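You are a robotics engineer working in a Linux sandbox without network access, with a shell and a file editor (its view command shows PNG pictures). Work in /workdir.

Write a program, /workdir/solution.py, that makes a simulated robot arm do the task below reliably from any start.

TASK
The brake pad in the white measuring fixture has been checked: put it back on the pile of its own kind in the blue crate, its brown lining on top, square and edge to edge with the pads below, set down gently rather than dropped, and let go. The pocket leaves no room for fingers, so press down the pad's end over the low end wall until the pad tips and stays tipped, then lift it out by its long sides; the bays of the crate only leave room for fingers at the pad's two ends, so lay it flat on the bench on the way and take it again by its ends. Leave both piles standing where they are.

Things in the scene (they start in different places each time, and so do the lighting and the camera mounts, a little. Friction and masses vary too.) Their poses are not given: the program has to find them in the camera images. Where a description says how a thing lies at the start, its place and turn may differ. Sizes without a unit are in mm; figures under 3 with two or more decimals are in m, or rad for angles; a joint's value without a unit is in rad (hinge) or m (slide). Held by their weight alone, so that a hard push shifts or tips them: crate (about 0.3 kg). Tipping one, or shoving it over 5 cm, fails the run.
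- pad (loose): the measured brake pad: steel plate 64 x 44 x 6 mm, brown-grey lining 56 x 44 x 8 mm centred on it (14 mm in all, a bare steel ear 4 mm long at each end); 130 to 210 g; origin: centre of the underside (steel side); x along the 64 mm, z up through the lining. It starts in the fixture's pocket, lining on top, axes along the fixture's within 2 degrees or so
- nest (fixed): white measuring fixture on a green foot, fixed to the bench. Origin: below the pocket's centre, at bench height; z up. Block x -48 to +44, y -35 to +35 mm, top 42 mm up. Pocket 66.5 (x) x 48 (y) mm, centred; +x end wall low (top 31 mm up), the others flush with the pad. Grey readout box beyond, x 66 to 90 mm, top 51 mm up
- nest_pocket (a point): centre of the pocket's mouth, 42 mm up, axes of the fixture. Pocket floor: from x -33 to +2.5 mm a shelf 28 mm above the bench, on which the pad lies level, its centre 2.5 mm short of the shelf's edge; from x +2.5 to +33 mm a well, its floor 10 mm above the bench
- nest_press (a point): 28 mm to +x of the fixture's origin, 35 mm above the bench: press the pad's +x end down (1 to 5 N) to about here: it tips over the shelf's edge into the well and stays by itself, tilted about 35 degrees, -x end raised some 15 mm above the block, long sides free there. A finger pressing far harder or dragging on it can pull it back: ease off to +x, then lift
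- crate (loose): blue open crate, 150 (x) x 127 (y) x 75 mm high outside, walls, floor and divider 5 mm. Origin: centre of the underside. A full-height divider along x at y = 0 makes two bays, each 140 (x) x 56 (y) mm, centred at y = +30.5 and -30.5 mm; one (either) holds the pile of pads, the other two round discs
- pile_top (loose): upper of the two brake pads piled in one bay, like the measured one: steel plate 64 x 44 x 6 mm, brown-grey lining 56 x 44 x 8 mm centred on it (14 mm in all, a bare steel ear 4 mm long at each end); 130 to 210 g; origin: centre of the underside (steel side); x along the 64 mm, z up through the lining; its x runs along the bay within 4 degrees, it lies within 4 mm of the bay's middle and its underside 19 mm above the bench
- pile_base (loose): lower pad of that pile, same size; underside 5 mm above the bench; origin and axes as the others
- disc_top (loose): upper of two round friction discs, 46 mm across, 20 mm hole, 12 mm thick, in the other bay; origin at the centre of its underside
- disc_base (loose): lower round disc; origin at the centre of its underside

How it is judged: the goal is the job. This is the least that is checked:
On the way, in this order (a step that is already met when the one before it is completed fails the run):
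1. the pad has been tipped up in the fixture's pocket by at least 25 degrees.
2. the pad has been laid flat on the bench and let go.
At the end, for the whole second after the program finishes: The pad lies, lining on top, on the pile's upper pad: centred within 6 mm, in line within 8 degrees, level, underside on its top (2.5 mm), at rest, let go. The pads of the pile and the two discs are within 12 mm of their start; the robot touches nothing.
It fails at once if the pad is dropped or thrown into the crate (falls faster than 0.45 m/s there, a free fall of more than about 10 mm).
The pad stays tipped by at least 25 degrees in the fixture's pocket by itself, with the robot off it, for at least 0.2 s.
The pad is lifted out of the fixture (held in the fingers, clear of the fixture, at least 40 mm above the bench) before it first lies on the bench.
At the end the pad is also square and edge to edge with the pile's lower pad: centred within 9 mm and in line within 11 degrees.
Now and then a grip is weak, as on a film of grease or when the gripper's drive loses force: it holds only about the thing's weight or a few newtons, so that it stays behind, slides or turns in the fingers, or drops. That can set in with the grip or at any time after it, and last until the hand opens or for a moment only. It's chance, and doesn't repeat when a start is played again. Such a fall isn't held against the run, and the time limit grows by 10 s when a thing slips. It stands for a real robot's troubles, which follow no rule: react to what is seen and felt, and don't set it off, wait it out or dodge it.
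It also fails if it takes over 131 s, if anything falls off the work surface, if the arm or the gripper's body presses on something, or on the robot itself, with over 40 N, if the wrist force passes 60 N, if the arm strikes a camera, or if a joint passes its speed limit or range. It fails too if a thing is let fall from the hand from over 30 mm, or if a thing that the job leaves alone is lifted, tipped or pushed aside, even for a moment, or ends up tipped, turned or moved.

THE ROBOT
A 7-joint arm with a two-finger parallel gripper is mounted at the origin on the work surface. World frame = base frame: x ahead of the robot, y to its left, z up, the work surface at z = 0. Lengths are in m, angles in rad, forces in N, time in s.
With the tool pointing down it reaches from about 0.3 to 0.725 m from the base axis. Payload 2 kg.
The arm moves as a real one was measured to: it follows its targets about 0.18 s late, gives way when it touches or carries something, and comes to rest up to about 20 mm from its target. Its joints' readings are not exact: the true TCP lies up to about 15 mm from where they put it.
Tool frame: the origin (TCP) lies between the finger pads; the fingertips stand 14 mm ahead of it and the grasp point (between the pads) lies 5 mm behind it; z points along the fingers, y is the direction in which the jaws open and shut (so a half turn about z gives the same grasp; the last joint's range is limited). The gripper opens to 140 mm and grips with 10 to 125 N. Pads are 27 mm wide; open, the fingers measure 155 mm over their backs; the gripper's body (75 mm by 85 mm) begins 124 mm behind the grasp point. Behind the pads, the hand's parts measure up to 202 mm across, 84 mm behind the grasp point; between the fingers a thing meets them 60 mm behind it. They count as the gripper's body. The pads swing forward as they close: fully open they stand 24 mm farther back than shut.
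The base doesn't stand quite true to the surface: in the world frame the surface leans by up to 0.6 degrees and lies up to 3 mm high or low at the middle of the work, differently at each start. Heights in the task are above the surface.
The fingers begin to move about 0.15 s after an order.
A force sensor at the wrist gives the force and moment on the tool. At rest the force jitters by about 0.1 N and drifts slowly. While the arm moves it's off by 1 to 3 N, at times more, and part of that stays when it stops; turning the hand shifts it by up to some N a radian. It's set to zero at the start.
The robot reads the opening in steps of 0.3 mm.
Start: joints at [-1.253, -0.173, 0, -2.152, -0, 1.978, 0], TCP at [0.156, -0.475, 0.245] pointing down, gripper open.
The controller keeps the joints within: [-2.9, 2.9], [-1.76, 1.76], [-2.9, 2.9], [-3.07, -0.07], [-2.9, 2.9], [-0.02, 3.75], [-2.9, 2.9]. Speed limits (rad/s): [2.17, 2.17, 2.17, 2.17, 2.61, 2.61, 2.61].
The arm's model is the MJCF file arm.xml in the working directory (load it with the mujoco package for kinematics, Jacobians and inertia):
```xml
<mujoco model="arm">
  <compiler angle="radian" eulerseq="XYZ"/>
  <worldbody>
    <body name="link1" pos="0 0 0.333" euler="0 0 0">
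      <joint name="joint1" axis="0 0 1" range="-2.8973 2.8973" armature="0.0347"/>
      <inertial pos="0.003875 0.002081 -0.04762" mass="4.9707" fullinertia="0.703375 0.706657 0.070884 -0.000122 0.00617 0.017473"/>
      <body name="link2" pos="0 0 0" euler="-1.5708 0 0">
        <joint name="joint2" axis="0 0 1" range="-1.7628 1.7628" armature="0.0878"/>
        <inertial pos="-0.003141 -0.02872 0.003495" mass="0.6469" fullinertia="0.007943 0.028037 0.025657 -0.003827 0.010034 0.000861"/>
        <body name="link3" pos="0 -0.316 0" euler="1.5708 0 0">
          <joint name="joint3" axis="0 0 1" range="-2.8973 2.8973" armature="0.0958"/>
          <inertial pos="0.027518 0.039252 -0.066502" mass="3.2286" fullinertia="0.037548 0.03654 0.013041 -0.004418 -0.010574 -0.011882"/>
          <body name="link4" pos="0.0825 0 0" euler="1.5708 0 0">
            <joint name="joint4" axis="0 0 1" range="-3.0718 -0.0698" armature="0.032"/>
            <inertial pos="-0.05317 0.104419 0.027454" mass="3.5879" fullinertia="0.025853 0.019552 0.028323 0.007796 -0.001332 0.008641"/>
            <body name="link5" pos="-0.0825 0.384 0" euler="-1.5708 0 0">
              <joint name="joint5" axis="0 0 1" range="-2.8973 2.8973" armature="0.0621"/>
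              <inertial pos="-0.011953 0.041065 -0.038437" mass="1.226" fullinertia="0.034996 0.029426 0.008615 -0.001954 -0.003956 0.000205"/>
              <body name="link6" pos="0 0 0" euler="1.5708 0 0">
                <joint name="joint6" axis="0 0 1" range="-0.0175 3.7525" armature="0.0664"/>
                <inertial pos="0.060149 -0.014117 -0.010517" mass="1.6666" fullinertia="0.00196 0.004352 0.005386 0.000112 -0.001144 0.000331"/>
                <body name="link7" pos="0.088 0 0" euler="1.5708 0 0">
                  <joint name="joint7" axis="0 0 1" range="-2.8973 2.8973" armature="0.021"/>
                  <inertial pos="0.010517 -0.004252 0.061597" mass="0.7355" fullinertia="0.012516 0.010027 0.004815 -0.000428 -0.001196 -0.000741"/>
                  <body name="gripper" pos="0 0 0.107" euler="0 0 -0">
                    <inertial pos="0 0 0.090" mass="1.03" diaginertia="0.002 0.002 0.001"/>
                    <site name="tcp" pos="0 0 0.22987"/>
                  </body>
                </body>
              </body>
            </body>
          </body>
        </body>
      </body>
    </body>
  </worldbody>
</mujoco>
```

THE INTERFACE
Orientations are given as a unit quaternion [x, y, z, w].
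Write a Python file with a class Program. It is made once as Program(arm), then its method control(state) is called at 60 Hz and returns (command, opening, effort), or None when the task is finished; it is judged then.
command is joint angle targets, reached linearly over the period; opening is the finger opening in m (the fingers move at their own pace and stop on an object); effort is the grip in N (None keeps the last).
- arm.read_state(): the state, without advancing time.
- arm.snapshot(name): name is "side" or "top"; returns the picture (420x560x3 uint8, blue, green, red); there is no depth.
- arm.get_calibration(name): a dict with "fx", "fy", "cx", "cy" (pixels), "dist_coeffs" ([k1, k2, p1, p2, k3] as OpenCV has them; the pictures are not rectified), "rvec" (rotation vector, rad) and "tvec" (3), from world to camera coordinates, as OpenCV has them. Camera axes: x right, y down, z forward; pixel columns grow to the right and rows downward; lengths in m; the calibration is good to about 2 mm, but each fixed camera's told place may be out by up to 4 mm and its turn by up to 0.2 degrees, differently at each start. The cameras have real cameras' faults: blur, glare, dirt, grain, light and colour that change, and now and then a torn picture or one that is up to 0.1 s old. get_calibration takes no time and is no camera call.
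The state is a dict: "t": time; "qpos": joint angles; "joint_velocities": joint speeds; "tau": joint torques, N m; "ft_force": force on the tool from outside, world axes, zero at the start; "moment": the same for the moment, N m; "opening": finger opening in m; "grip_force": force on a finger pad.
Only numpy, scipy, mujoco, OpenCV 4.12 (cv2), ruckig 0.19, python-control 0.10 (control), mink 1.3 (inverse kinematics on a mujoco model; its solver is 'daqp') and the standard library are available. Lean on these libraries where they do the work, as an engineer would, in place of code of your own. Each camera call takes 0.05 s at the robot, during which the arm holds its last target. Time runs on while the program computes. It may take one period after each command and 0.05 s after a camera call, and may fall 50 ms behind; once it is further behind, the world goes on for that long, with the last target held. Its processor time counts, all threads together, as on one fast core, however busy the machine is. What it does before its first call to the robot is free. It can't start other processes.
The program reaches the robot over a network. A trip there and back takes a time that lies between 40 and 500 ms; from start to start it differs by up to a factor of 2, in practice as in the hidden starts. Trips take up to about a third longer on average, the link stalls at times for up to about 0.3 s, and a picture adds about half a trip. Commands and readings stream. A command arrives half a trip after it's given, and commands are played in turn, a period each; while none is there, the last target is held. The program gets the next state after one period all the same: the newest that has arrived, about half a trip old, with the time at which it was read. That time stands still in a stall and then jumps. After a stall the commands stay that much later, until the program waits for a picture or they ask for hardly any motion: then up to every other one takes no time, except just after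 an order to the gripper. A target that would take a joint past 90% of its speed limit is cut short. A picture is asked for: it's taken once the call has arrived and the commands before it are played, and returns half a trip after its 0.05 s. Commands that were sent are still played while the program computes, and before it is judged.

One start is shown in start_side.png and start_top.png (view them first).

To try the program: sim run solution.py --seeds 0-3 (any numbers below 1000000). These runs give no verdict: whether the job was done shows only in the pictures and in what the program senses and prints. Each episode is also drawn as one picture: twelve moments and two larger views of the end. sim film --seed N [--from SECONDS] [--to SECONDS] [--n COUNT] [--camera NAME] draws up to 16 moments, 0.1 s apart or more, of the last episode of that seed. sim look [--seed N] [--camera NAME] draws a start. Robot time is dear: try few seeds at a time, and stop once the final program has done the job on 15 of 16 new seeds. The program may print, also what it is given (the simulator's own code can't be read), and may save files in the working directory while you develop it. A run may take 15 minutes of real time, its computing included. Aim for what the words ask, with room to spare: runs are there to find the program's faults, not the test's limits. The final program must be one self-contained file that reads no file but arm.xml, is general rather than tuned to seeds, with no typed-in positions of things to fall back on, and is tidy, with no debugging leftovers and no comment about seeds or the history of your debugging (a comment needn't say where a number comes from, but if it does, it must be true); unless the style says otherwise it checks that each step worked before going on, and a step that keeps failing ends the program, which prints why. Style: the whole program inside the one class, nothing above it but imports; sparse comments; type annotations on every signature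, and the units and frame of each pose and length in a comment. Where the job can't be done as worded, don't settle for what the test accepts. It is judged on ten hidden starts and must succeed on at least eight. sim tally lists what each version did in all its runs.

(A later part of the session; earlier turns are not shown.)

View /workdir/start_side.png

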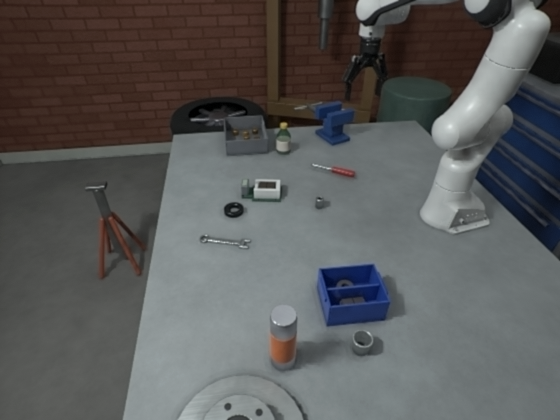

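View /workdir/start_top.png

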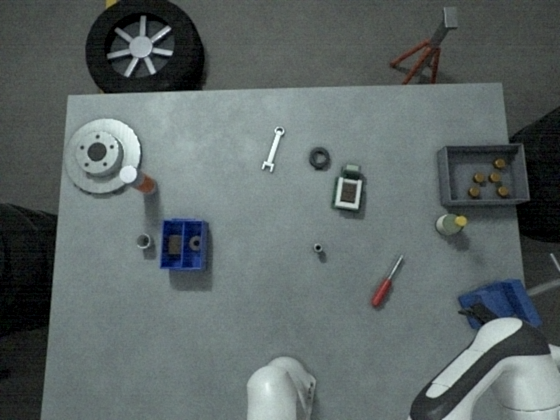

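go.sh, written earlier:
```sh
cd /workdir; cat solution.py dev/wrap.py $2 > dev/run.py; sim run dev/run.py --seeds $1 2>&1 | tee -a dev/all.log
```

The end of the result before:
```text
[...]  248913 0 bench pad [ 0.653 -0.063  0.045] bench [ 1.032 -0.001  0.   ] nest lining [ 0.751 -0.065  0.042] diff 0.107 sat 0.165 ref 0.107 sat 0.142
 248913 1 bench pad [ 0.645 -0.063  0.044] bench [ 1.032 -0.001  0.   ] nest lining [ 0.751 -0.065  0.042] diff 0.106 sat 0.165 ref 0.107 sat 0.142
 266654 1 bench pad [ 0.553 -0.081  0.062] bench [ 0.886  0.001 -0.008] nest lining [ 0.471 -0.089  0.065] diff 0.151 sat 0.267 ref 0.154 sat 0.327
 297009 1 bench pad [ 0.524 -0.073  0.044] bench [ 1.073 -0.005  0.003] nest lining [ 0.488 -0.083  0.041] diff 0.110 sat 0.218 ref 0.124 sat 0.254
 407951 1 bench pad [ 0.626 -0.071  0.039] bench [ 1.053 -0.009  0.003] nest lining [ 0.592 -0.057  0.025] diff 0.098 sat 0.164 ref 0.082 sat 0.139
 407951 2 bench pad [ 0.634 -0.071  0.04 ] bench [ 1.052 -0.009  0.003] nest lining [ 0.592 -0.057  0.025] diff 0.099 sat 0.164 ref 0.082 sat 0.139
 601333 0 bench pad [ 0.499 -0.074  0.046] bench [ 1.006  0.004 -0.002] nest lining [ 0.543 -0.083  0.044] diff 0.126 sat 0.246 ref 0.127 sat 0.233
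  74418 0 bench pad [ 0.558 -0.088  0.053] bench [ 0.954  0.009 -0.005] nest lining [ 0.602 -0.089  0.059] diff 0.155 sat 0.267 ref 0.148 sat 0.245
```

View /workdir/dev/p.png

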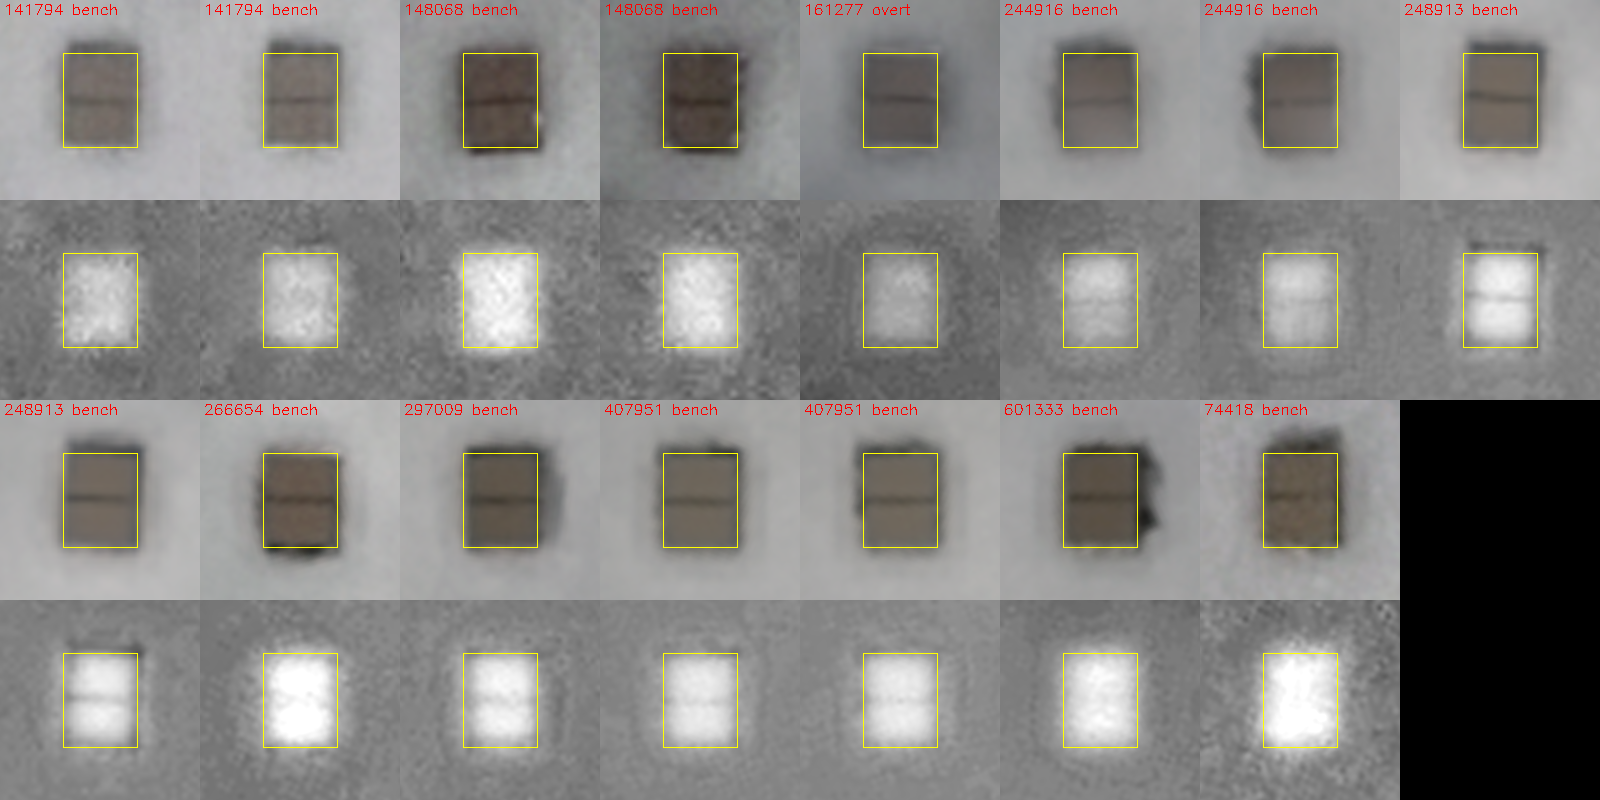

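```bash
cd /workdir && cat > dev/t3.py <<'E'
from lab import *
import glob
np.set_printoptions(precision=3,suppress=True,linewidth=200)
for f in sorted(glob.glob('dev/logs/*.pkl')):
    d=pickle.load(open(f,'rb'));P=Program(Arm(d));G=pictures(d);S=[pic(P,g) for g in G];P.first_picture=S[0];P.crate=d['crate'];P.nest=d['nest']
    P.q_ref=np.array([-1.253, -0.173, 0, -2.152, -0, 1.978, 0])
    for i,p in enumerate(S[1:]):
        near={('407951',0):[.4695,-.1762],('140264',0):[.5059,.0566],('140264',1):[.5059,.0566]}.get((f[9:-4],i),d['spot'])
        pl=P._find_on_bench(p,np.array(near))
        if pl is None:continue
        F=P._frame(*pl,.014);a=P._sample(p,F,np.linspace(-.018,.018,13),.012).mean((0,1));b=np.median(P._sample(p,F,np.linspace(-.06,.06,25),.055),(0,1))
        w=P._window(p,P._frame(*pl),(-44,44,-34,34,0,14),2)
        fit,ex=P._fit(w,lambda g:[(P._frame(*g),P.LINING_FACE)],pl,(.001,.001,.02),15,0.)
        out=[]
        for q in (pl,fit):
          xs=np.arange(-.011,.01101,.00025);l=P._sample(p,P._frame(*q,.014),xs,.012)[...,0].mean(1);r=(l[20:-20]-(l[:-40]+l[40:])/2)
          out.append('groove %.3f at %.1f'%(np.abs(r).max(),1e3*np.average(xs[20:-20],weights=np.abs(r)**3)))
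        print(f[9:-4].rjust(7),i,'luma %.2f/%.2f'%(a[0],b[0]),'chroma %.3f'%((a-b)[2]-(a-b)[1]),out,ex,(P._frame(*fit)[:2,:2].T@(fit-pl)[:2]*1e3).round(1),round((fit-pl)[2]*57,1))
E
export OMP_NUM_THREADS=1; python dev/t3.py
```

```text
 140264 0 luma 0.59/1.03 chroma 0.145 ['groove 0.114 at 0.2', 'groove 0.114 at 0.6'] [0.728 0.975 0.957] [-0.6  0.2] 0.0
 140264 1 luma 0.41/0.76 chroma 0.111 ['groove 0.084 at 0.2', 'groove 0.084 at 0.5'] [0.698 0.961 0.938] [-0.5 -1.7] -0.7
 141794 0 luma 0.68/1.11 chroma 0.087 ['groove 0.085 at 3.2', 'groove 0.085 at 0.5'] [0.798 0.878 0.828] [ 3.3 -0.5] 0.3
 141794 1 luma 0.69/1.13 chroma 0.084 ['groove 0.109 at 3.6', 'groove 0.109 at 0.1'] [0.759 0.873 0.835] [ 4.3 -1.8] 0.3
 148068 0 luma 0.46/0.92 chroma 0.120 ['groove 0.116 at 0.2', 'groove 0.114 at 0.5'] [0.765 0.876 0.926] [-0.6  2.8] -4.2
 148068 1 luma 0.41/0.78 chroma 0.110 ['groove 0.109 at 0.5', 'groove 0.109 at 1.0'] [0.752 0.854 0.9  ] [-0.8 -2.1] 0.3
 161277 0 luma 0.53/0.81 chroma 0.062 ['groove 0.089 at 0.3', 'groove 0.097 at 0.3'] [0.802 0.781 0.878] [-0.2  2.7] -4.8
 244916 0 luma 0.62/0.98 chroma 0.068 ['groove 0.062 at 2.4', 'groove 0.062 at 0.6'] [0.655 0.813 0.822] [1.8 2.9] -3.9
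 244916 1 luma 0.62/0.98 chroma 0.071 ['groove 0.055 at 0.1', 'groove 0.054 at 0.6'] [0.649 0.859 0.862] [-1.2  3.1] -4.7
 248913 0 luma 0.65/1.07 chroma 0.102 ['groove 0.107 at 0.4', 'groove 0.102 at -0.5'] [0.696 0.849 0.815] [ 1.8 -1.8] 6.6
 248913 1 luma 0.64/1.07 chroma 0.101 ['groove 0.113 at 1.2', 'groove 0.122 at -0.8'] [0.707 0.845 0.826] [ 2.6 -1.3] 7.1
 266654 1 luma 0.55/1.05 chroma 0.138 ['groove 0.114 at -1.8', 'groove 0.113 at 0.1'] [0.752 0.954 0.925] [-2.6 -0.3] 0.3
 297009 1 luma 0.52/1.01 chroma 0.113 ['groove 0.104 at 1.3', 'groove 0.105 at -0.1'] [0.68  0.937 0.857] [ 1.9 -3.3] 1.7
 407951 0 luma 1.45/1.10 chroma -0.037 ['groove 0.003 at 0.4', 'groove 0.004 at -2.4'] [ 0.551 -0.009  0.602] [ 1.5 -2.4] 1.0
 407951 1 luma 0.63/1.00 chroma 0.100 ['groove 0.108 at 0.0', 'groove 0.107 at 0.3'] [0.713 0.95  0.886] [-0.6  0.4] 1.0
 407951 2 luma 0.63/1.01 chroma 0.098 ['groove 0.110 at 0.4', 'groove 0.110 at 0.0'] [0.675 0.951 0.86 ] [0.8 0.7] -0.6
 601333 0 luma 0.50/0.95 chroma 0.119 ['groove 0.079 at 1.0', 'groove 0.084 at -1.0'] [0.552 0.966 0.943] [ 3.1 -3.1] -2.9
  74418 0 luma 0.56/0.99 chroma 0.136 ['groove 0.071 at 0.4', 'groove 0.076 at -1.8'] [0.593 0.92  0.893] [ 3.5 -1. ] -2.6
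```

```bash
cd /workdir && cp solution.py dev/sol_v69.py && python - <<'E'
import sys;sys.path.insert(0,'dev')
from ed import Ed
e=Ed()
e.between("\n        # Where the groove across the lining shows","    def _find_in_crate",'''        place[0] += self._groove(picture, crate @ self._frame(place[0], self.bay, 0, top))[0]
        return place

    def _groove(self, picture: np.ndarray, face: np.ndarray) -> tuple[float, float]:
        """Offset (m, along x of the lining's top frame) and contrast of the groove across the pad's middle.

        It may be dark or glint; the offset fades to 0 where it hardly shows.
        """
        xs = np.arange(-0.011, 0.01101, 0.00025)
        luma = self._sample(picture, face, xs, 0.012)[..., 0].mean(axis=1)
        ridge = np.abs(luma[20:-20] - (luma[:-40] + luma[40:]) / 2)
        contrast = ridge.max()
        return np.average(xs[20:-20], weights=ridge**3 + 1e-12) * contrast**2 / (contrast**2 + 0.015**2), contrast

''')
e.between("    def _fit_on_bench","    def _find_on_nest",'''    def _lining_up(self, picture: np.ndarray, place: np.ndarray) -> bool:
        """Whether the pad on the bench shows its lining: browner than the bench around it, and grooved."""
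        face = self._frame(*place, 0.014)
        middle = self._sample(picture, face, np.linspace(-0.018, 0.018, 13), 0.012).mean(axis=(0, 1))
        around = np.median(self._sample(picture, face, np.linspace(-0.06, 0.06, 25), 0.055), axis=(0, 1))
        _, blue, red = middle - around
        return red - blue + self._groove(picture, face)[1] > 0.05

    def _fit_on_bench(self, picture: np.ndarray, place: np.ndarray, lining_up: bool) -> np.ndarray:
        """Refined place of the pad lying on the bench."""
        # The lining is fitted by its colour alone, which its shadow does not share.
        boxes, luma_weight = (self.LINING_FACE, 0.0) if lining_up else (self.STEEL_FACE, 1.0)
        window = self._window(picture, self._frame(*place), (-44, 44, -34, 34, 0, 14), 2)
        fitted, explained = self._fit(window, lambda guess: [(self._frame(*guess), boxes)], place,
                                      (0.001, 0.001, 0.02), 15, luma_weight)
        place = fitted if explained.max() > 0.5 else place
        face = self._frame(*place, 0.014)
        return place + np.r_[face[:2, 0] * self._groove(picture, face)[0], 0]

''')
e.between("        where, seen = self._fit_on_bench((yield","    def _move_to_spot",'''        seen = self._fit_on_bench((yield from self._look(place, 0.18)), place, lining_up=True)
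        for q in pinches:
            jaws = self._frame(0, 0, self._hand(q)[3])[:3, 1]
            self._learn(np.r_[jaws, 0], jaws[:2] @ seen[:2], 0.001, q)
        self.aligned = True
        return np.r_[seen[:2], place[2]]

''')
e.rep('''        """Centre the lying pad under the hand both ways, then see it: that matches hand and camera."""''','''        """Centre the lying pad under the hand both ways, then see its place: that matches hand and camera."""''')
e.rep("        return (yield from self._square_up(place))","        return \"bench\", (yield from self._square_up(place))")
e.rep('''            return self._fit_on_bench(picture, place)
''','''            lining_up = self._lining_up(picture, place)
            return "bench" if lining_up else "overturned", self._fit_on_bench(picture, place, lining_up)
''')
e.rep('''        # Turning and leaning at once add up in the wrist joints, so a large lean goes slower.
        rates = [0.65, 0.5] if abs(pose[4] - self.goal[4]) > 0.8 else [1.0, 0.7]
''','')
e.rep("[speed] * 3 + rates","[speed] * 3 + [1.0, 0.7]")
e.rep('''        yield from self._rise(0.03, blend=0.003)
        yield from self._move(pose + [0, 0, 0.028, 0, 0])
''','''        yield from self._rise(0.03, blend=0.003)
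        yield from self._turn_upright(pose[3])
        yield from self._move(pose + [0, 0, 0.028, 0, 0])
''')
e.rep('''        yield from self._lower(pose)
        yield from self._roll_flat(place, 0.022''','''        yield from self._rise(self.TRAVEL, 0.12, blend=0.05)
        yield from self._turn_upright(pose[3])
        yield from self._lower(pose)
        yield from self._roll_flat(place, 0.022''')
e.rep('''    def _settle(self''','''    def _turn_upright(self, yaw: float) -> Steps:
        """Turn the hand to a yaw without leaning, since a lean away from the base nears the wrist's singularity."""
        yield from self._move([*self.goal[:4], 0], blend=0.01)
        yield from self._move([*self.goal[:3], yaw, 0], blend=0.01)

    def _settle(self''')
e.save()
E
cat > dev/kin.py <<'E'
from off import *
d=pickle.load(open('dev/data/s0.pkl','rb'));q0=np.array([-1.253,-0.173,0,-2.152,0,1.978,0]);lim=np.array([2.17]*4+[2.61]*3)
rng=np.random.default_rng(0)
def run(P,gen,floor=None):
    Q=[]
    for _ in gen:
        P._command();Q.append(P.q_ref.copy());P.state=dict(P.state,qpos=P.q_ref.copy(),t=P.state['t']+P.DT,opening=P.held_width or P.opening)
    Q=np.array(Q);return (np.abs(np.diff(Q,axis=0))*60/lim).max(),np.abs(Q[:,4]).max(),Q[:,5].max(),np.abs(Q[:,6]).max(),np.abs(Q[:,2]).max(),Q[:,3].min(),len(Q)/60
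class K(Program):
    def _probe(s,dr,reach,speed,force=2):
        yield from s._move(s.goal+np.r_[dr*reach*(.6 if force!=3.5 else 1),0,0],.1);return s.state['qpos'] if force!=3.5 and force!=3.0 else None
    def _settle(s,*a):yield
    def _grip(s,w):s.held_width=w;yield
    def _close(s,w,e):yield
    def _learn(s,*a):pass
    def _straddle(s,p,w):s.felt_bench=p[:2];yield from super()._straddle(p,w)
    def _lower(s,p):yield from super()._lower(p);return 0
res={}
for r in (.37,.42,.5,.64):
  for side in (1,-1):
    for ny in (-.9,0,.9):
        P=K(Arm(d));P._start(dict(qpos=q0,ft_force=np.zeros(3),moment=np.zeros(3),t=0,opening=0,joint_velocities=np.zeros(7)));P.lag=2
        nr=rng.choice([.42,.5,.67]);b=-side*.45;P.nest=np.r_[nr*np.cos(b),nr*np.sin(b),ny];P.crate=np.r_[.5,side*.25,0];P.spot=r*np.r_[np.cos(side*.1),np.sin(side*.1)]
        run(P,P._move(P._over(P.nest,0,0,.26),.4));run(P,P._rise(.07))
        a=run(P,P._unload_nest(np.zeros(3)));place=np.r_[P.spot,side*.1+side*np.pi/2]
        def g():yield from P._straddle(place,.044);yield from P._straddle(place,.064)
        b_=run(P,g())
        run(P,P._move(np.r_[P.goal[:3],side*.1+(ny>0)*np.pi*side-side*np.pi/2*(ny!=0),0]))
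        def g():
            try:yield from P._turn_over(place)
            except P.Lost as e:print(e)
        c=run(P,g());print(r,side,ny,nr,*[np.round(x,2) for x in(a,b_,c)])
E
export OMP_NUM_THREADS=1; python dev/kin.py
```

```text
0.37 1 -0.9 0.67 [ 0.61  0.73  2.63  2.61  0.   -2.66 10.98] [ 0.55  0.72  2.69  2.6   0.   -2.82  5.85] [ 0.52  0.83  2.69  2.8   0.   -2.82 16.25]
Traceback (most recent call last):
  File "/workdir/dev/kin.py", line 28, in <module>
    run(P,P._move(np.r_[P.goal[:3],side*.1+(ny>0)*np.pi*side-side*np.pi/2*(ny!=0),0]))
    ~~~^^^^^^^^^^^^^^^^^^^^^^^^^^^^^^^^^^^^^^^^^^^^^^^^^^^^^^^^^^^^^^^^^^^^^^^^^^^^^^^
  File "/workdir/dev/kin.py", line 8, in run
    Q=np.array(Q);return (np.abs(np.diff(Q,axis=0))*60/lim).max(),np.abs(Q[:,4]).max(),Q[:,5].max(),np.abs(Q[:,6]).max(),np.abs(Q[:,2]).max(),Q[:,3].min(),len(Q)/60
                         ~~~~~~~~~~~~~~~~~~~~~~~~~~~~~~~~~~~~~~^^
ValueError: zero-size array to reduction operation maximum which has no identity
```

```bash
cd /workdir && sed -i 's/    Q=\[\]$/    Q=[P.q_ref.copy()]/' dev/kin.py && export OMP_NUM_THREADS=1; python dev/kin.py
```

```text
0.37 1 -0.9 0.67 [ 0.61  0.73  2.63  2.61  0.   -2.66 11.  ] [ 0.55  0.72  2.69  2.6   0.   -2.82  5.87] [ 0.52  0.83  2.69  2.8   0.   -2.82 16.27]
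0.37 1 0 0.5 [ 0.56  0.73  2.47  2.61  0.   -2.73 10.27] [ 0.55  0.72  2.69  2.6   0.   -2.82  5.87] [ 0.52  0.83  2.69  2.8   0.   -2.82 14.67]
0.37 1 0.9 0.5 [ 0.53  0.73  2.47  2.61  0.   -2.59  9.33] [ 0.55  0.72  2.69  2.6   0.   -2.82  5.87] [ 0.52  0.83  2.69  2.8   0.   -2.82 13.08]
0.37 -1 -0.9 0.42 [ 0.53  0.73  2.53  2.61  0.   -2.69  9.32] [ 0.55  0.72  2.69  2.6   0.   -2.82  5.87] [ 0.52  0.83  2.69  2.8   0.   -2.82 16.27]
0.37 -1 0 0.42 [ 0.56  0.73  2.52  2.61  0.   -2.85 10.25] [ 0.55  0.72  2.69  2.6   0.   -2.82  5.87] [ 0.52  0.83  2.69  2.8   0.   -2.82 14.68]
0.37 -1 0.9 0.42 [ 0.61  0.73  2.58  2.61  0.   -2.98 10.97] [ 0.55  0.72  2.69  2.6   0.   -2.82  5.87] [ 0.52  0.83  2.69  2.8   0.   -2.82 13.08]
0.42 1 -0.9 0.42 [ 0.61  0.74  2.61  2.55  0.   -2.92 10.97] [ 0.52  0.73  2.66  2.54  0.   -2.66  5.87] [ 0.49  0.86  2.66  2.74  0.   -2.66 16.27]
0.42 1 0 0.42 [ 0.56  0.74  2.52  2.55  0.   -2.79 10.25] [ 0.52  0.73  2.66  2.54  0.   -2.66  5.87] [ 0.49  0.86  2.66  2.74  0.   -2.66 14.67]
0.42 1 0.9 0.42 [ 0.51  0.74  2.53  2.55  0.   -2.65  9.32] [ 0.52  0.73  2.66  2.54  0.   -2.66  5.87] [ 0.49  0.86  2.66  2.74  0.   -2.66 13.08]
0.42 -1 -0.9 0.67 [ 0.43  0.74  2.24  2.55  0.   -2.44  9.6 ] [ 0.52  0.73  2.66  2.54  0.   -2.66  5.87] [ 0.49  0.86  2.66  2.74  0.   -2.66 16.28]
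0.42 -1 0 0.5 [ 0.55  0.74  2.48  2.55  0.   -2.66 10.25] [ 0.52  0.73  2.66  2.54  0.   -2.66  5.87] [ 0.49  0.86  2.66  2.74  0.   -2.66 14.68]
0.42 -1 0.9 0.67 [ 0.6   0.74  2.62  2.55  0.   -2.58 11.  ] [ 0.52  0.73  2.66  2.54  0.   -2.66  5.87] [ 0.49  0.86  2.66  2.74  0.   -2.66 13.08]
0.5 1 -0.9 0.5 [ 0.61  0.73  2.65  2.46  0.   -2.69 10.98] [ 0.46  0.72  2.58  2.45  0.   -2.4   5.87] [ 0.44  0.89  2.58  2.63  0.   -2.4  16.27]
0.5 1 0 0.5 [ 0.54  0.73  2.49  2.46  0.   -2.56 10.25] [ 0.46  0.72  2.58  2.45  0.   -2.4   5.87] [ 0.44  0.89  2.58  2.63  0.   -2.4  14.67]
0.5 1 0.9 0.67 [ 0.35  0.73  2.24  2.46  0.   -2.19  9.63] [ 0.46  0.72  2.58  2.45  0.   -2.4   5.87] [ 0.44  0.89  2.58  2.63  0.   -2.4  13.08]
0.5 -1 -0.9 0.67 [ 0.35  0.73  2.24  2.46  0.   -2.19  9.63] [ 0.46  0.72  2.58  2.45  0.   -2.4   5.87] [ 0.44  0.89  2.58  2.63  0.   -2.4  16.27]
0.5 -1 0 0.5 [ 0.54  0.73  2.49  2.46  0.   -2.56 10.25] [ 0.46  0.72  2.58  2.45  0.   -2.4   5.87] [ 0.44  0.89  2.58  2.63  0.   -2.4  14.68]
0.5 -1 0.9 0.5 [ 0.61  0.73  2.65  2.46  0.   -2.69 10.98] [ 0.46  0.72  2.58  2.45  0.   -2.4   5.87] [ 0.44  0.89  2.58  2.63  0.   -2.4  13.08]
0.64 1 -0.9 0.5 [ 0.59  0.68  2.65  2.26  0.   -2.51 11.  ] [ 0.38  0.67  2.38  2.26  0.   -1.87  5.87] [ 0.38  0.91  2.38  2.41  0.   -1.87 16.27]
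0.64 1 0 0.67 [ 0.49  0.68  2.39  2.26  0.   -2.05 10.25] [ 0.38  0.67  2.38  2.26  0.   -1.87  5.87] [ 0.38  0.91  2.38  2.41  0.   -1.87 14.67]
0.64 1 0.9 0.42 [ 0.62  0.68  2.53  2.26  0.   -2.65  9.4 ] [ 0.38  0.67  2.38  2.26  0.   -1.87  5.87] [ 0.38  0.91  2.38  2.41  0.   -1.87 13.08]
0.64 -1 -0.9 0.67 [ 0.3   0.68  2.24  2.26  0.   -1.85  9.65] [ 0.38  0.67  2.38  2.26  0.   -1.87  5.87] [ 0.38  0.91  2.38  2.41  0.   -1.87 16.27]
0.64 -1 0 0.67 [ 0.49  0.68  2.39  2.26  0.   -2.05 10.25] [ 0.38  0.67  2.38  2.26  0.   -1.87  5.87] [ 0.38  0.91  2.38  2.41  0.   -1.87 14.68]
0.64 -1 0.9 0.42 [ 0.61  0.68  2.67  2.26  0.   -2.67 11.  ] [ 0.38  0.67  2.38  2.26  0.   -1.87  5.87] [ 0.38  0.91  2.38  2.41  0.   -1.87 13.08]
```

```bash
cd /workdir && awk 'length>120{print FNR": "length}' solution.py; bash dev/go.sh 1,206 dev/inj.py
```

```text
seed 1: ran (110.84 s, 2.44 s of it while the program computed)
  peaks (forces smoothed over 0.04 s; joint_speed as a share of its limit): {'wrist_N': 6.22, 'joint_speed': 0.44}
  printed:
    0.0 _feel_nest lag 30
      learn [-0. -0. -1.  0.] surprise mm 5.6
      learn [0.9543 0.299  0.     0.    ] surprise mm -0.5
      learn [-0.299   0.9543  0.      0.    ] surprise mm 13.1
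    15.3 _tip_pad lag 21
    18.9 _lift_out lag 21
      close 0.044 0.03999 59.4 [ 0.7 -0.2  0.5]
    22.5 _lay_down lag 22
    INJECT 0.00012 23.125 [0.4699922476158815, -0.3062755742161751, 0.109113184158099, 0.41943275908225736, -0.06638815655448582]
    At 24.3 s the pad slipped in the fingers; looking for the pad.
    24.3 _back_off lag 22
    25.3 _look lag 22
      found ('overturned', array([ 0.4656, -0.1761,  0.8946]))
    26.6 _move_to_spot lag 22
      learn [0. 0. 1. 0.] surprise mm -0.1
      close 0.064 0.06076 60.5 [ 0.5 -0.6  0.5]
    35.8 _lay_down lag 22
      early -0.7
    44.2 _turn_over lag 25
    44.6 _turn_upright lag 21
    46.3 _turn_over lag 21
      close 0.044 0.04061 59.4 [ 0.8 -0.4  0.6]
    53.3 _turn_upright lag 22
    58.0 _turn_over lag 21
      early -0.2
    63.6 _roll_flat lag 22
    65.9 _turn_over lag 21
    67.3 _look lag 21
      found ('bench', array([0.5506, 0.1509, 1.8415]))
    69.8 _square_up lag 21
      learn [0. 0. 1. 0.] surprise mm 1.3
      close 0.044 0.04278 20.3 [ 0.3 -0.1  0.1]
      close 0.064 0.06262 21.0 [-0.   0.4  0.7]
    85.3 _look lag 21
      learn [0.9639 0.2663 0.     0.    ] surprise mm -1.4
      learn [-0.268   0.9634  0.      0.    ] surprise mm -2.6
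    87.3 _carry_into_bay lag 22
      probe False y-bay -160.5 x-pile -0.9 z -2.3
      close 0.064 0.06014 60.9 [0.2 0.4 0.6]
      probe False y-bay -0.2 x-pile 0.2 z 40.0
    99.5 _seat lag 21
      probe True y-bay 4.8 x-pile 0.2 z 40.4
      probe True y-bay -1.7 x-pile 0.0 z 32.1
    105.3 _look lag 21
    Done: the pad is on its pile and looks 1.3 mm along the bay and 1.8 degrees from the pad below.
    106.9583 {'nest': array([ 0.4625, -0.3332,  0.3037]), 'crate': array([ 0.5655,  0.3389, -0.0659]), 'pile': array([-0.0014, -0.031 , -0.0183]), 'spot': array([0.54 , 0.165])} log 407951
seed 206: ran (68.62 s, 2.25 s of it while the program computed)
  peaks (forces smoothed over 0.04 s; joint_speed as a share of its limit): {'wrist_N': 8.63, 'joint_speed': 0.58}
  printed:
    0.0 _feel_nest lag 30
      learn [-0. -0. -1.  0.] surprise mm 3.5
      learn [ 0.9606 -0.2779 -0.      0.    ] surprise mm -9.3
      learn [0.2779 0.9606 0.     0.    ] surprise mm 7.5
    15.6 _tip_pad lag 19
    19.2 _lift_out lag 17
      close 0.044 0.03999 59.4 [ 0.2 -1.   0.5]
    24.0 _lay_down lag 18
      early -3.2
    32.3 _square_up lag 18
      learn [0. 0. 1. 0.] surprise mm 1.9
      close 0.044 0.04278 20.1 [ 0.8 -0.   0.5]
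      close 0.064 0.06262 20.6 [ 0.1 -0.   0.6]
    44.4 _look lag 17
      learn [-0.9951 -0.0984  0.      0.    ] surprise mm 0.2
      learn [-0.1006  0.9949  0.      0.    ] surprise mm -3.3
    46.7 _carry_into_bay lag 18
      probe False y-bay -145.4 x-pile -9.1 z -2.2
      close 0.064 0.06014 60.5 [0.8 0.7 0.8]
      probe False y-bay 0.3 x-pile -0.2 z 40.6
    57.9 _seat lag 18
      probe True y-bay 7.3 x-pile -0.2 z 40.6
      probe True y-bay -0.0 x-pile -0.2 z 32.7
    63.5 _look lag 17
    Done: the pad is on its pile and looks 2.0 mm along the bay and 2.4 degrees from the pad below.
    65.1 {'nest': array([ 0.5785, -0.2486, -0.2816]), 'crate': array([ 0.4665,  0.2109, -0.2082]), 'pile': array([ 0.0033, -0.0325,  0.0159]), 'spot': array([0.423, 0.042])} log 161277
seed 1 drawn, picture: /workdir/pics/film_76_1.png
seed 206 drawn, picture: /workdir/pics/film_76_206.png
2 run
```

```bash
cd /workdir && md5sum solution.py | tee -a dev/final.log && sim run solution.py --seeds 300-303 2>&1 | tee -a dev/final.log; python dev/ends.py 300 301 302 303
```

View /workdir/dev/p.png

```text
e77443f8bd12179c9a69b0801d14a18f  solution.py
seed 300: ran (74.23 s, 1.93 s of it while the program computed)
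  peaks (forces smoothed over 0.04 s; joint_speed as a share of its limit): {'wrist_N': 11.2, 'joint_speed': 0.59}
  printed:
    Done: the pad is on its pile and looks 2.2 mm along the bay and 0.1 degrees from the pad below.
seed 301: ran (68.08 s, 2.28 s of it while the program computed)
  peaks (forces smoothed over 0.04 s; joint_speed as a share of its limit): {'wrist_N': 7.41, 'joint_speed': 0.66}
  printed:
    Done: the pad is on its pile and looks 1.0 mm along the bay and 1.8 degrees from the pad below.
seed 302: ran (70.43 s, 2.3 s of it while the program computed)
  peaks (forces smoothed over 0.04 s; joint_speed as a share of its limit): {'wrist_N': 10.68, 'joint_speed': 0.57}
  printed:
    Done: the pad is on its pile and looks 3.5 mm along the bay and 0.5 degrees from the pad below.
seed 303: ran (68.14 s, 2.46 s of it while the program computed)
  peaks (forces smoothed over 0.04 s; joint_speed as a share of its limit): {'wrist_N': 5.57, 'joint_speed': 0.63}
  printed:
    Done: the pad is on its pile and looks 0.6 mm along the bay and 1.0 degrees from the pad below.
seed 300 drawn, picture: /workdir/pics/film_80_300.png
seed 301 drawn, picture: /workdir/pics/film_80_301.png
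seed 302 drawn, picture: /workdir/pics/film_80_302.png
seed 303 drawn, picture: /workdir/pics/film_80_303.png
4 run
```

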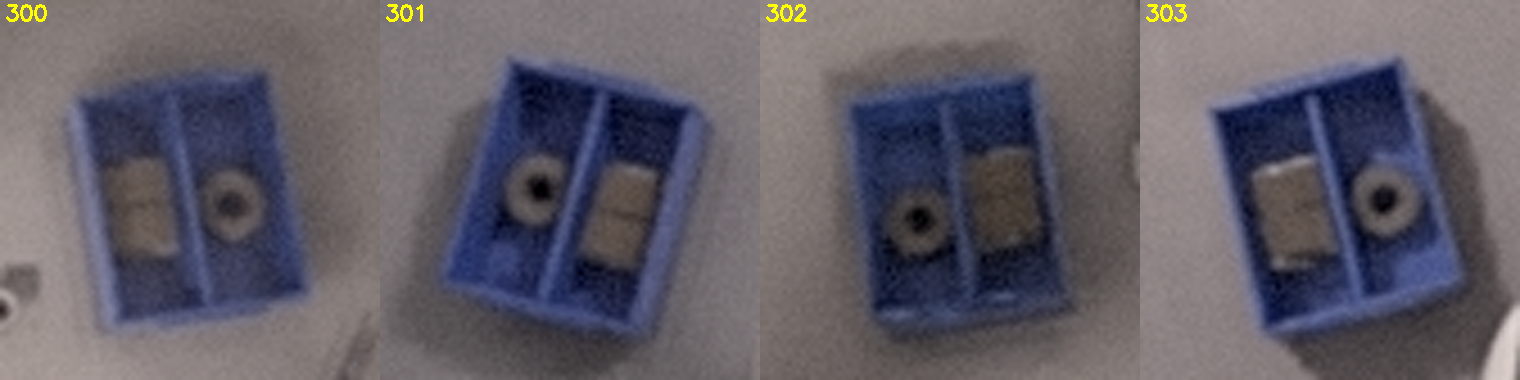

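```bash
cd /workdir && sim run solution.py --seeds 304-307 2>&1 | tee -a dev/final.log; python dev/ends.py 304 305 306 307
```

View /workdir/dev/p.png

```text
seed 304: ran (74.33 s, 2.23 s of it while the program computed)
  peaks (forces smoothed over 0.04 s; joint_speed as a share of its limit): {'wrist_N': 8.08, 'joint_speed': 0.61}
  printed:
    Done: the pad is on its pile and looks 3.2 mm along the bay and 2.3 degrees from the pad below.
seed 305: ran (78.36 s, 1.51 s of it while the program computed)
  peaks (forces smoothed over 0.04 s; joint_speed as a share of its limit): {'wrist_N': 9.49, 'joint_speed': 0.58}
  printed:
    Done: the pad is on its pile and looks 1.8 mm along the bay and 2.3 degrees from the pad below.
seed 306: ran (79.08 s, 2.08 s of it while the program computed)
  peaks (forces smoothed over 0.04 s; joint_speed as a share of its limit): {'wrist_N': 14.71, 'joint_speed': 0.53}
  printed:
    Done: the pad is on its pile and looks 1.6 mm along the bay and 0.0 degrees from the pad below.
seed 307: ran (70.15 s, 1.89 s of it while the program computed)
  peaks (forces smoothed over 0.04 s; joint_speed as a share of its limit): {'wrist_N': 7.0, 'joint_speed': 0.57}
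  printed:
    Done: the pad is on its pile and looks 0.4 mm along the bay and 2.2 degrees from the pad below.
seed 304 drawn, picture: /workdir/pics/film_84_304.png
seed 305 drawn, picture: /workdir/pics/film_84_305.png
seed 306 drawn, picture: /workdir/pics/film_84_306.png
seed 307 drawn, picture: /workdir/pics/film_84_307.png
4 run
```

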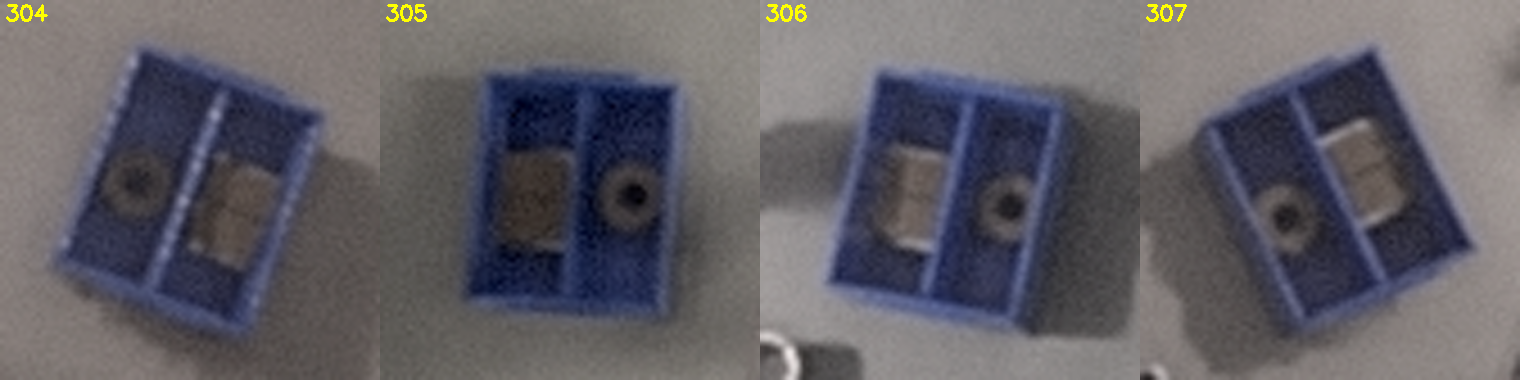

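```bash
cd /workdir && sim run solution.py --seeds 308-311 2>&1 | tee -a dev/final.log; python dev/ends.py 308 309 310 311
```

View /workdir/dev/p.png

```text
seed 308: ran (70.74 s, 2.2 s of it while the program computed)
  peaks (forces smoothed over 0.04 s; joint_speed as a share of its limit): {'wrist_N': 7.33, 'joint_speed': 0.6}
  printed:
    Done: the pad is on its pile and looks 1.7 mm along the bay and 2.5 degrees from the pad below.
seed 309: ran (73.31 s, 2.07 s of it while the program computed)
  peaks (forces smoothed over 0.04 s; joint_speed as a share of its limit): {'wrist_N': 7.3, 'joint_speed': 0.53}
  printed:
    Done: the pad is on its pile and looks 0.0 mm along the bay and 0.1 degrees from the pad below.
seed 310: ran (77.53 s, 1.97 s of it while the program computed)
  peaks (forces smoothed over 0.04 s; joint_speed as a share of its limit): {'wrist_N': 9.11, 'joint_speed': 0.62}
  printed:
    Done: the pad is on its pile and looks 2.7 mm along the bay and 0.1 degrees from the pad below.
seed 311: ran (91.42 s, 3.24 s of it while the program computed)
  peaks (forces smoothed over 0.04 s; joint_speed as a share of its limit): {'wrist_N': 7.17, 'joint_speed': 0.69}
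  printed:
    The pad looks 6.1 mm along the bay and 0.4 degrees from the pad below; setting it again.
    Done: the pad is on its pile and looks 1.5 mm along the bay and 0.8 degrees from the pad below.
seed 308 drawn, picture: /workdir/pics/film_88_308.png
seed 309 drawn, picture: /workdir/pics/film_88_309.png
seed 310 drawn, picture: /workdir/pics/film_88_310.png
seed 311 drawn, picture: /workdir/pics/film_88_311.png
4 run
```

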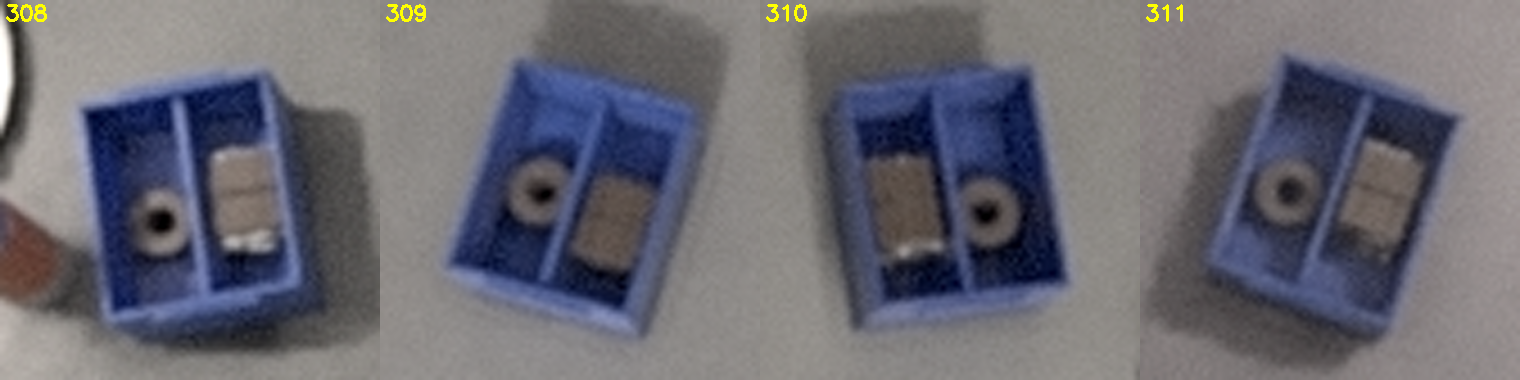

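```bash
cd /workdir && sim run solution.py --seeds 312-315 2>&1 | tee -a dev/final.log; python dev/ends.py 312 313 314 315
```

View /workdir/dev/p.png

```text
seed 312: ran (65.78 s, 1.88 s of it while the program computed)
  peaks (forces smoothed over 0.04 s; joint_speed as a share of its limit): {'wrist_N': 7.55, 'joint_speed': 0.66}
  printed:
    Done: the pad is on its pile and looks 1.6 mm along the bay and 0.3 degrees from the pad below.
seed 313: ran (73.06 s, 1.82 s of it while the program computed)
  peaks (forces smoothed over 0.04 s; joint_speed as a share of its limit): {'wrist_N': 9.39, 'joint_speed': 0.62}
  printed:
    Done: the pad is on its pile and looks 0.6 mm along the bay and 1.9 degrees from the pad below.
seed 314: ran (80.53 s, 1.96 s of it while the program computed)
  peaks (forces smoothed over 0.04 s; joint_speed as a share of its limit): {'wrist_N': 8.49, 'joint_speed': 0.53}
  printed:
    At 22.4 s the pad slipped in the fingers; looking for the pad.
    Done: the pad is on its pile and looks 0.8 mm along the bay and 1.5 degrees from the pad below.
seed 315: ran (71.66 s, 2.13 s of it while the program computed)
  peaks (forces smoothed over 0.04 s; joint_speed as a share of its limit): {'wrist_N': 6.7, 'joint_speed': 0.59}
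  printed:
    Done: the pad is on its pile and looks 0.1 mm along the bay and 3.4 degrees from the pad below.
seed 312 drawn, picture: /workdir/pics/film_92_312.png
seed 313 drawn, picture: /workdir/pics/film_92_313.png
seed 314 drawn, picture: /workdir/pics/film_92_314.png
seed 315 drawn, picture: /workdir/pics/film_92_315.png
4 run
```

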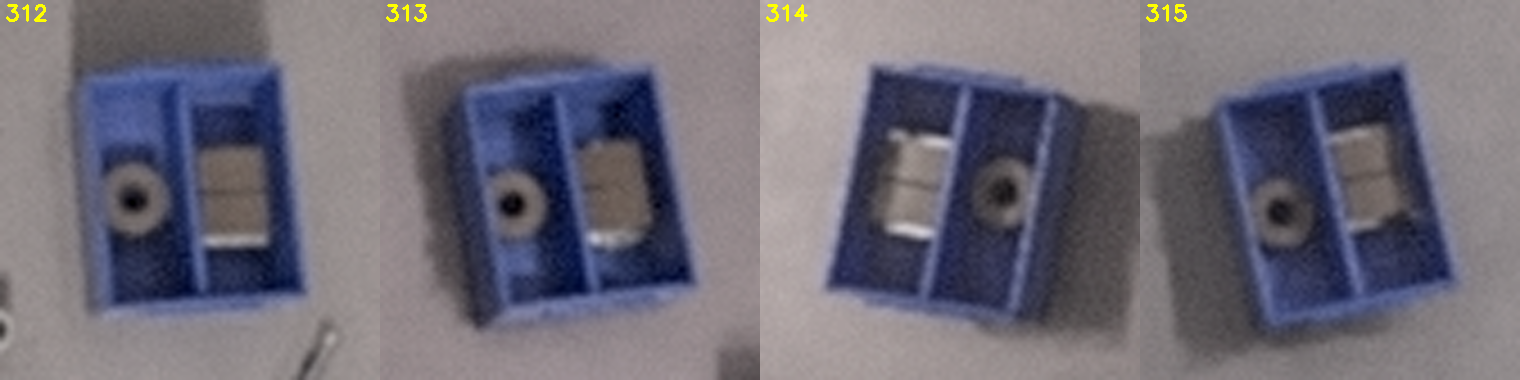

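```bash
cd /workdir && sim film --seed 314 --from 20.5 --to 37 --n 16; sim tally | tail -30; md5sum solution.py; python - <<'E'
import ast,re
s=open('/workdir/solution.py').read();t=ast.parse(s)
print([type(n).__name__ for n in t.body], len(s.splitlines()))
for n in ast.walk(t):
    if isinstance(n,ast.FunctionDef):
        if n.returns is None or any(a.annotation is None and a.arg!='self' for a in n.args.args):print('unannotated',n.name)
        if len(re.findall(r'\b'+n.name+r'\b',s))<2:print('only once',n.name)
print(re.findall(r'(?i).*(seed|debug|todo|open\().*',s))
import cv2,glob,os
f=max(glob.glob('pics/part_*_314.png'),key=os.path.getmtime);cv2.imwrite('dev/p.png',cv2.resize(cv2.imread(f),None,fx=1.4,fy=1.4))
E
```

View /workdir/dev/p.png

```text
picture: /workdir/pics/part_6_314.png
versions 1-4: 12 runs
version 5, dev/run.py: 2 runs, on seeds 2-3; peak wrist force 9 N, highest fall 0 mm, largest shift of a thing to be left alone 0 mm
version 6, dev/run.py: 4 runs, on seeds 4-7; peak wrist force 12 N, highest fall 0 mm, largest shift of a thing to be left alone 0 mm
version 7, dev/run.py: 4 runs, on seeds 0-1,8-9; peak wrist force 11 N, highest fall 61 mm, largest shift of a thing to be left alone 1 mm
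version 8, dev/run.py: 4 runs, on seeds 0-3; peak wrist force 15 N, highest fall 44 mm, largest shift of a thing to be left alone 3 mm
version 9, dev/grab2.py: 30 runs, on seeds 100-129; peak wrist force 0 N, highest fall 0 mm, largest shift of a thing to be left alone 0 mm
version 10, dev/run.py: 4 runs, on seeds 4-7; peak wrist force 10 N, highest fall 35 mm, largest shift of a thing to be left alone 0 mm
version 11, dev/run.py: 3 runs, on seeds 4-6; peak wrist force 14 N, highest fall 27 mm, largest shift of a thing to be left alone 0 mm
version 12, dev/run.py: 2 runs, on seeds 0-1; peak wrist force 12 N, highest fall 29 mm, largest shift of a thing to be left alone 0 mm
version 13, solution.py: 8 runs, on seeds 200-207; peak wrist force 24 N, highest fall 5 mm, largest shift of a thing to be left alone 0 mm
version 14, dev/run.py: 1 runs, on seeds 206; peak wrist force 9 N, highest fall 0 mm, largest shift of a thing to be left alone 0 mm
version 15, dev/run.py: 2 runs, on seeds 1,206; peak wrist force 9 N, highest fall 29 mm, largest shift of a thing to be left alone 0 mm
version 16, solution.py as it stands: 16 runs, on seeds 300-315; peak wrist force 15 N, highest fall 0 mm, largest shift of a thing to be left alone 0 mm
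e77443f8bd12179c9a69b0801d14a18f  solution.py
['ImportFrom', 'ImportFrom', 'ImportFrom', 'Import', 'Import', 'Import', 'Import', 'Import', 'ImportFrom', 'ClassDef'] 1106
only once __init__
only once control
[]
```

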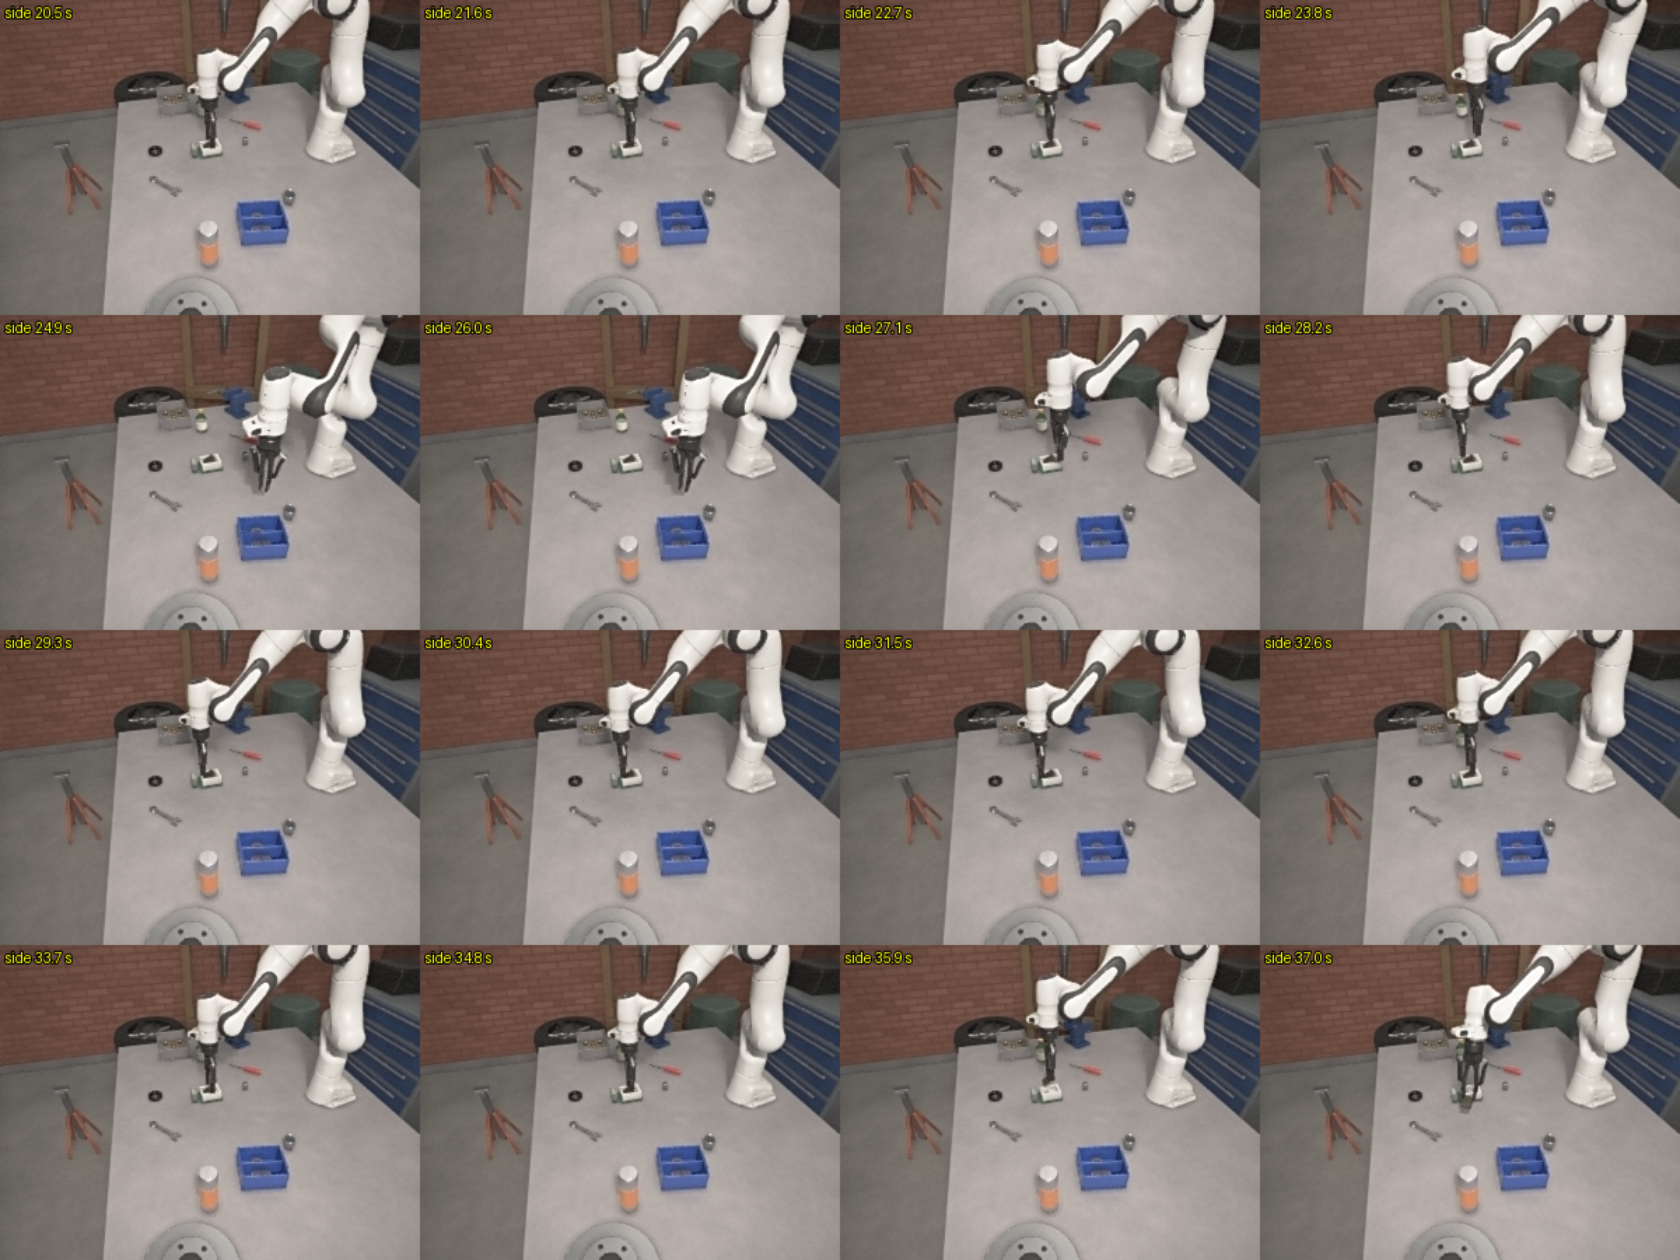

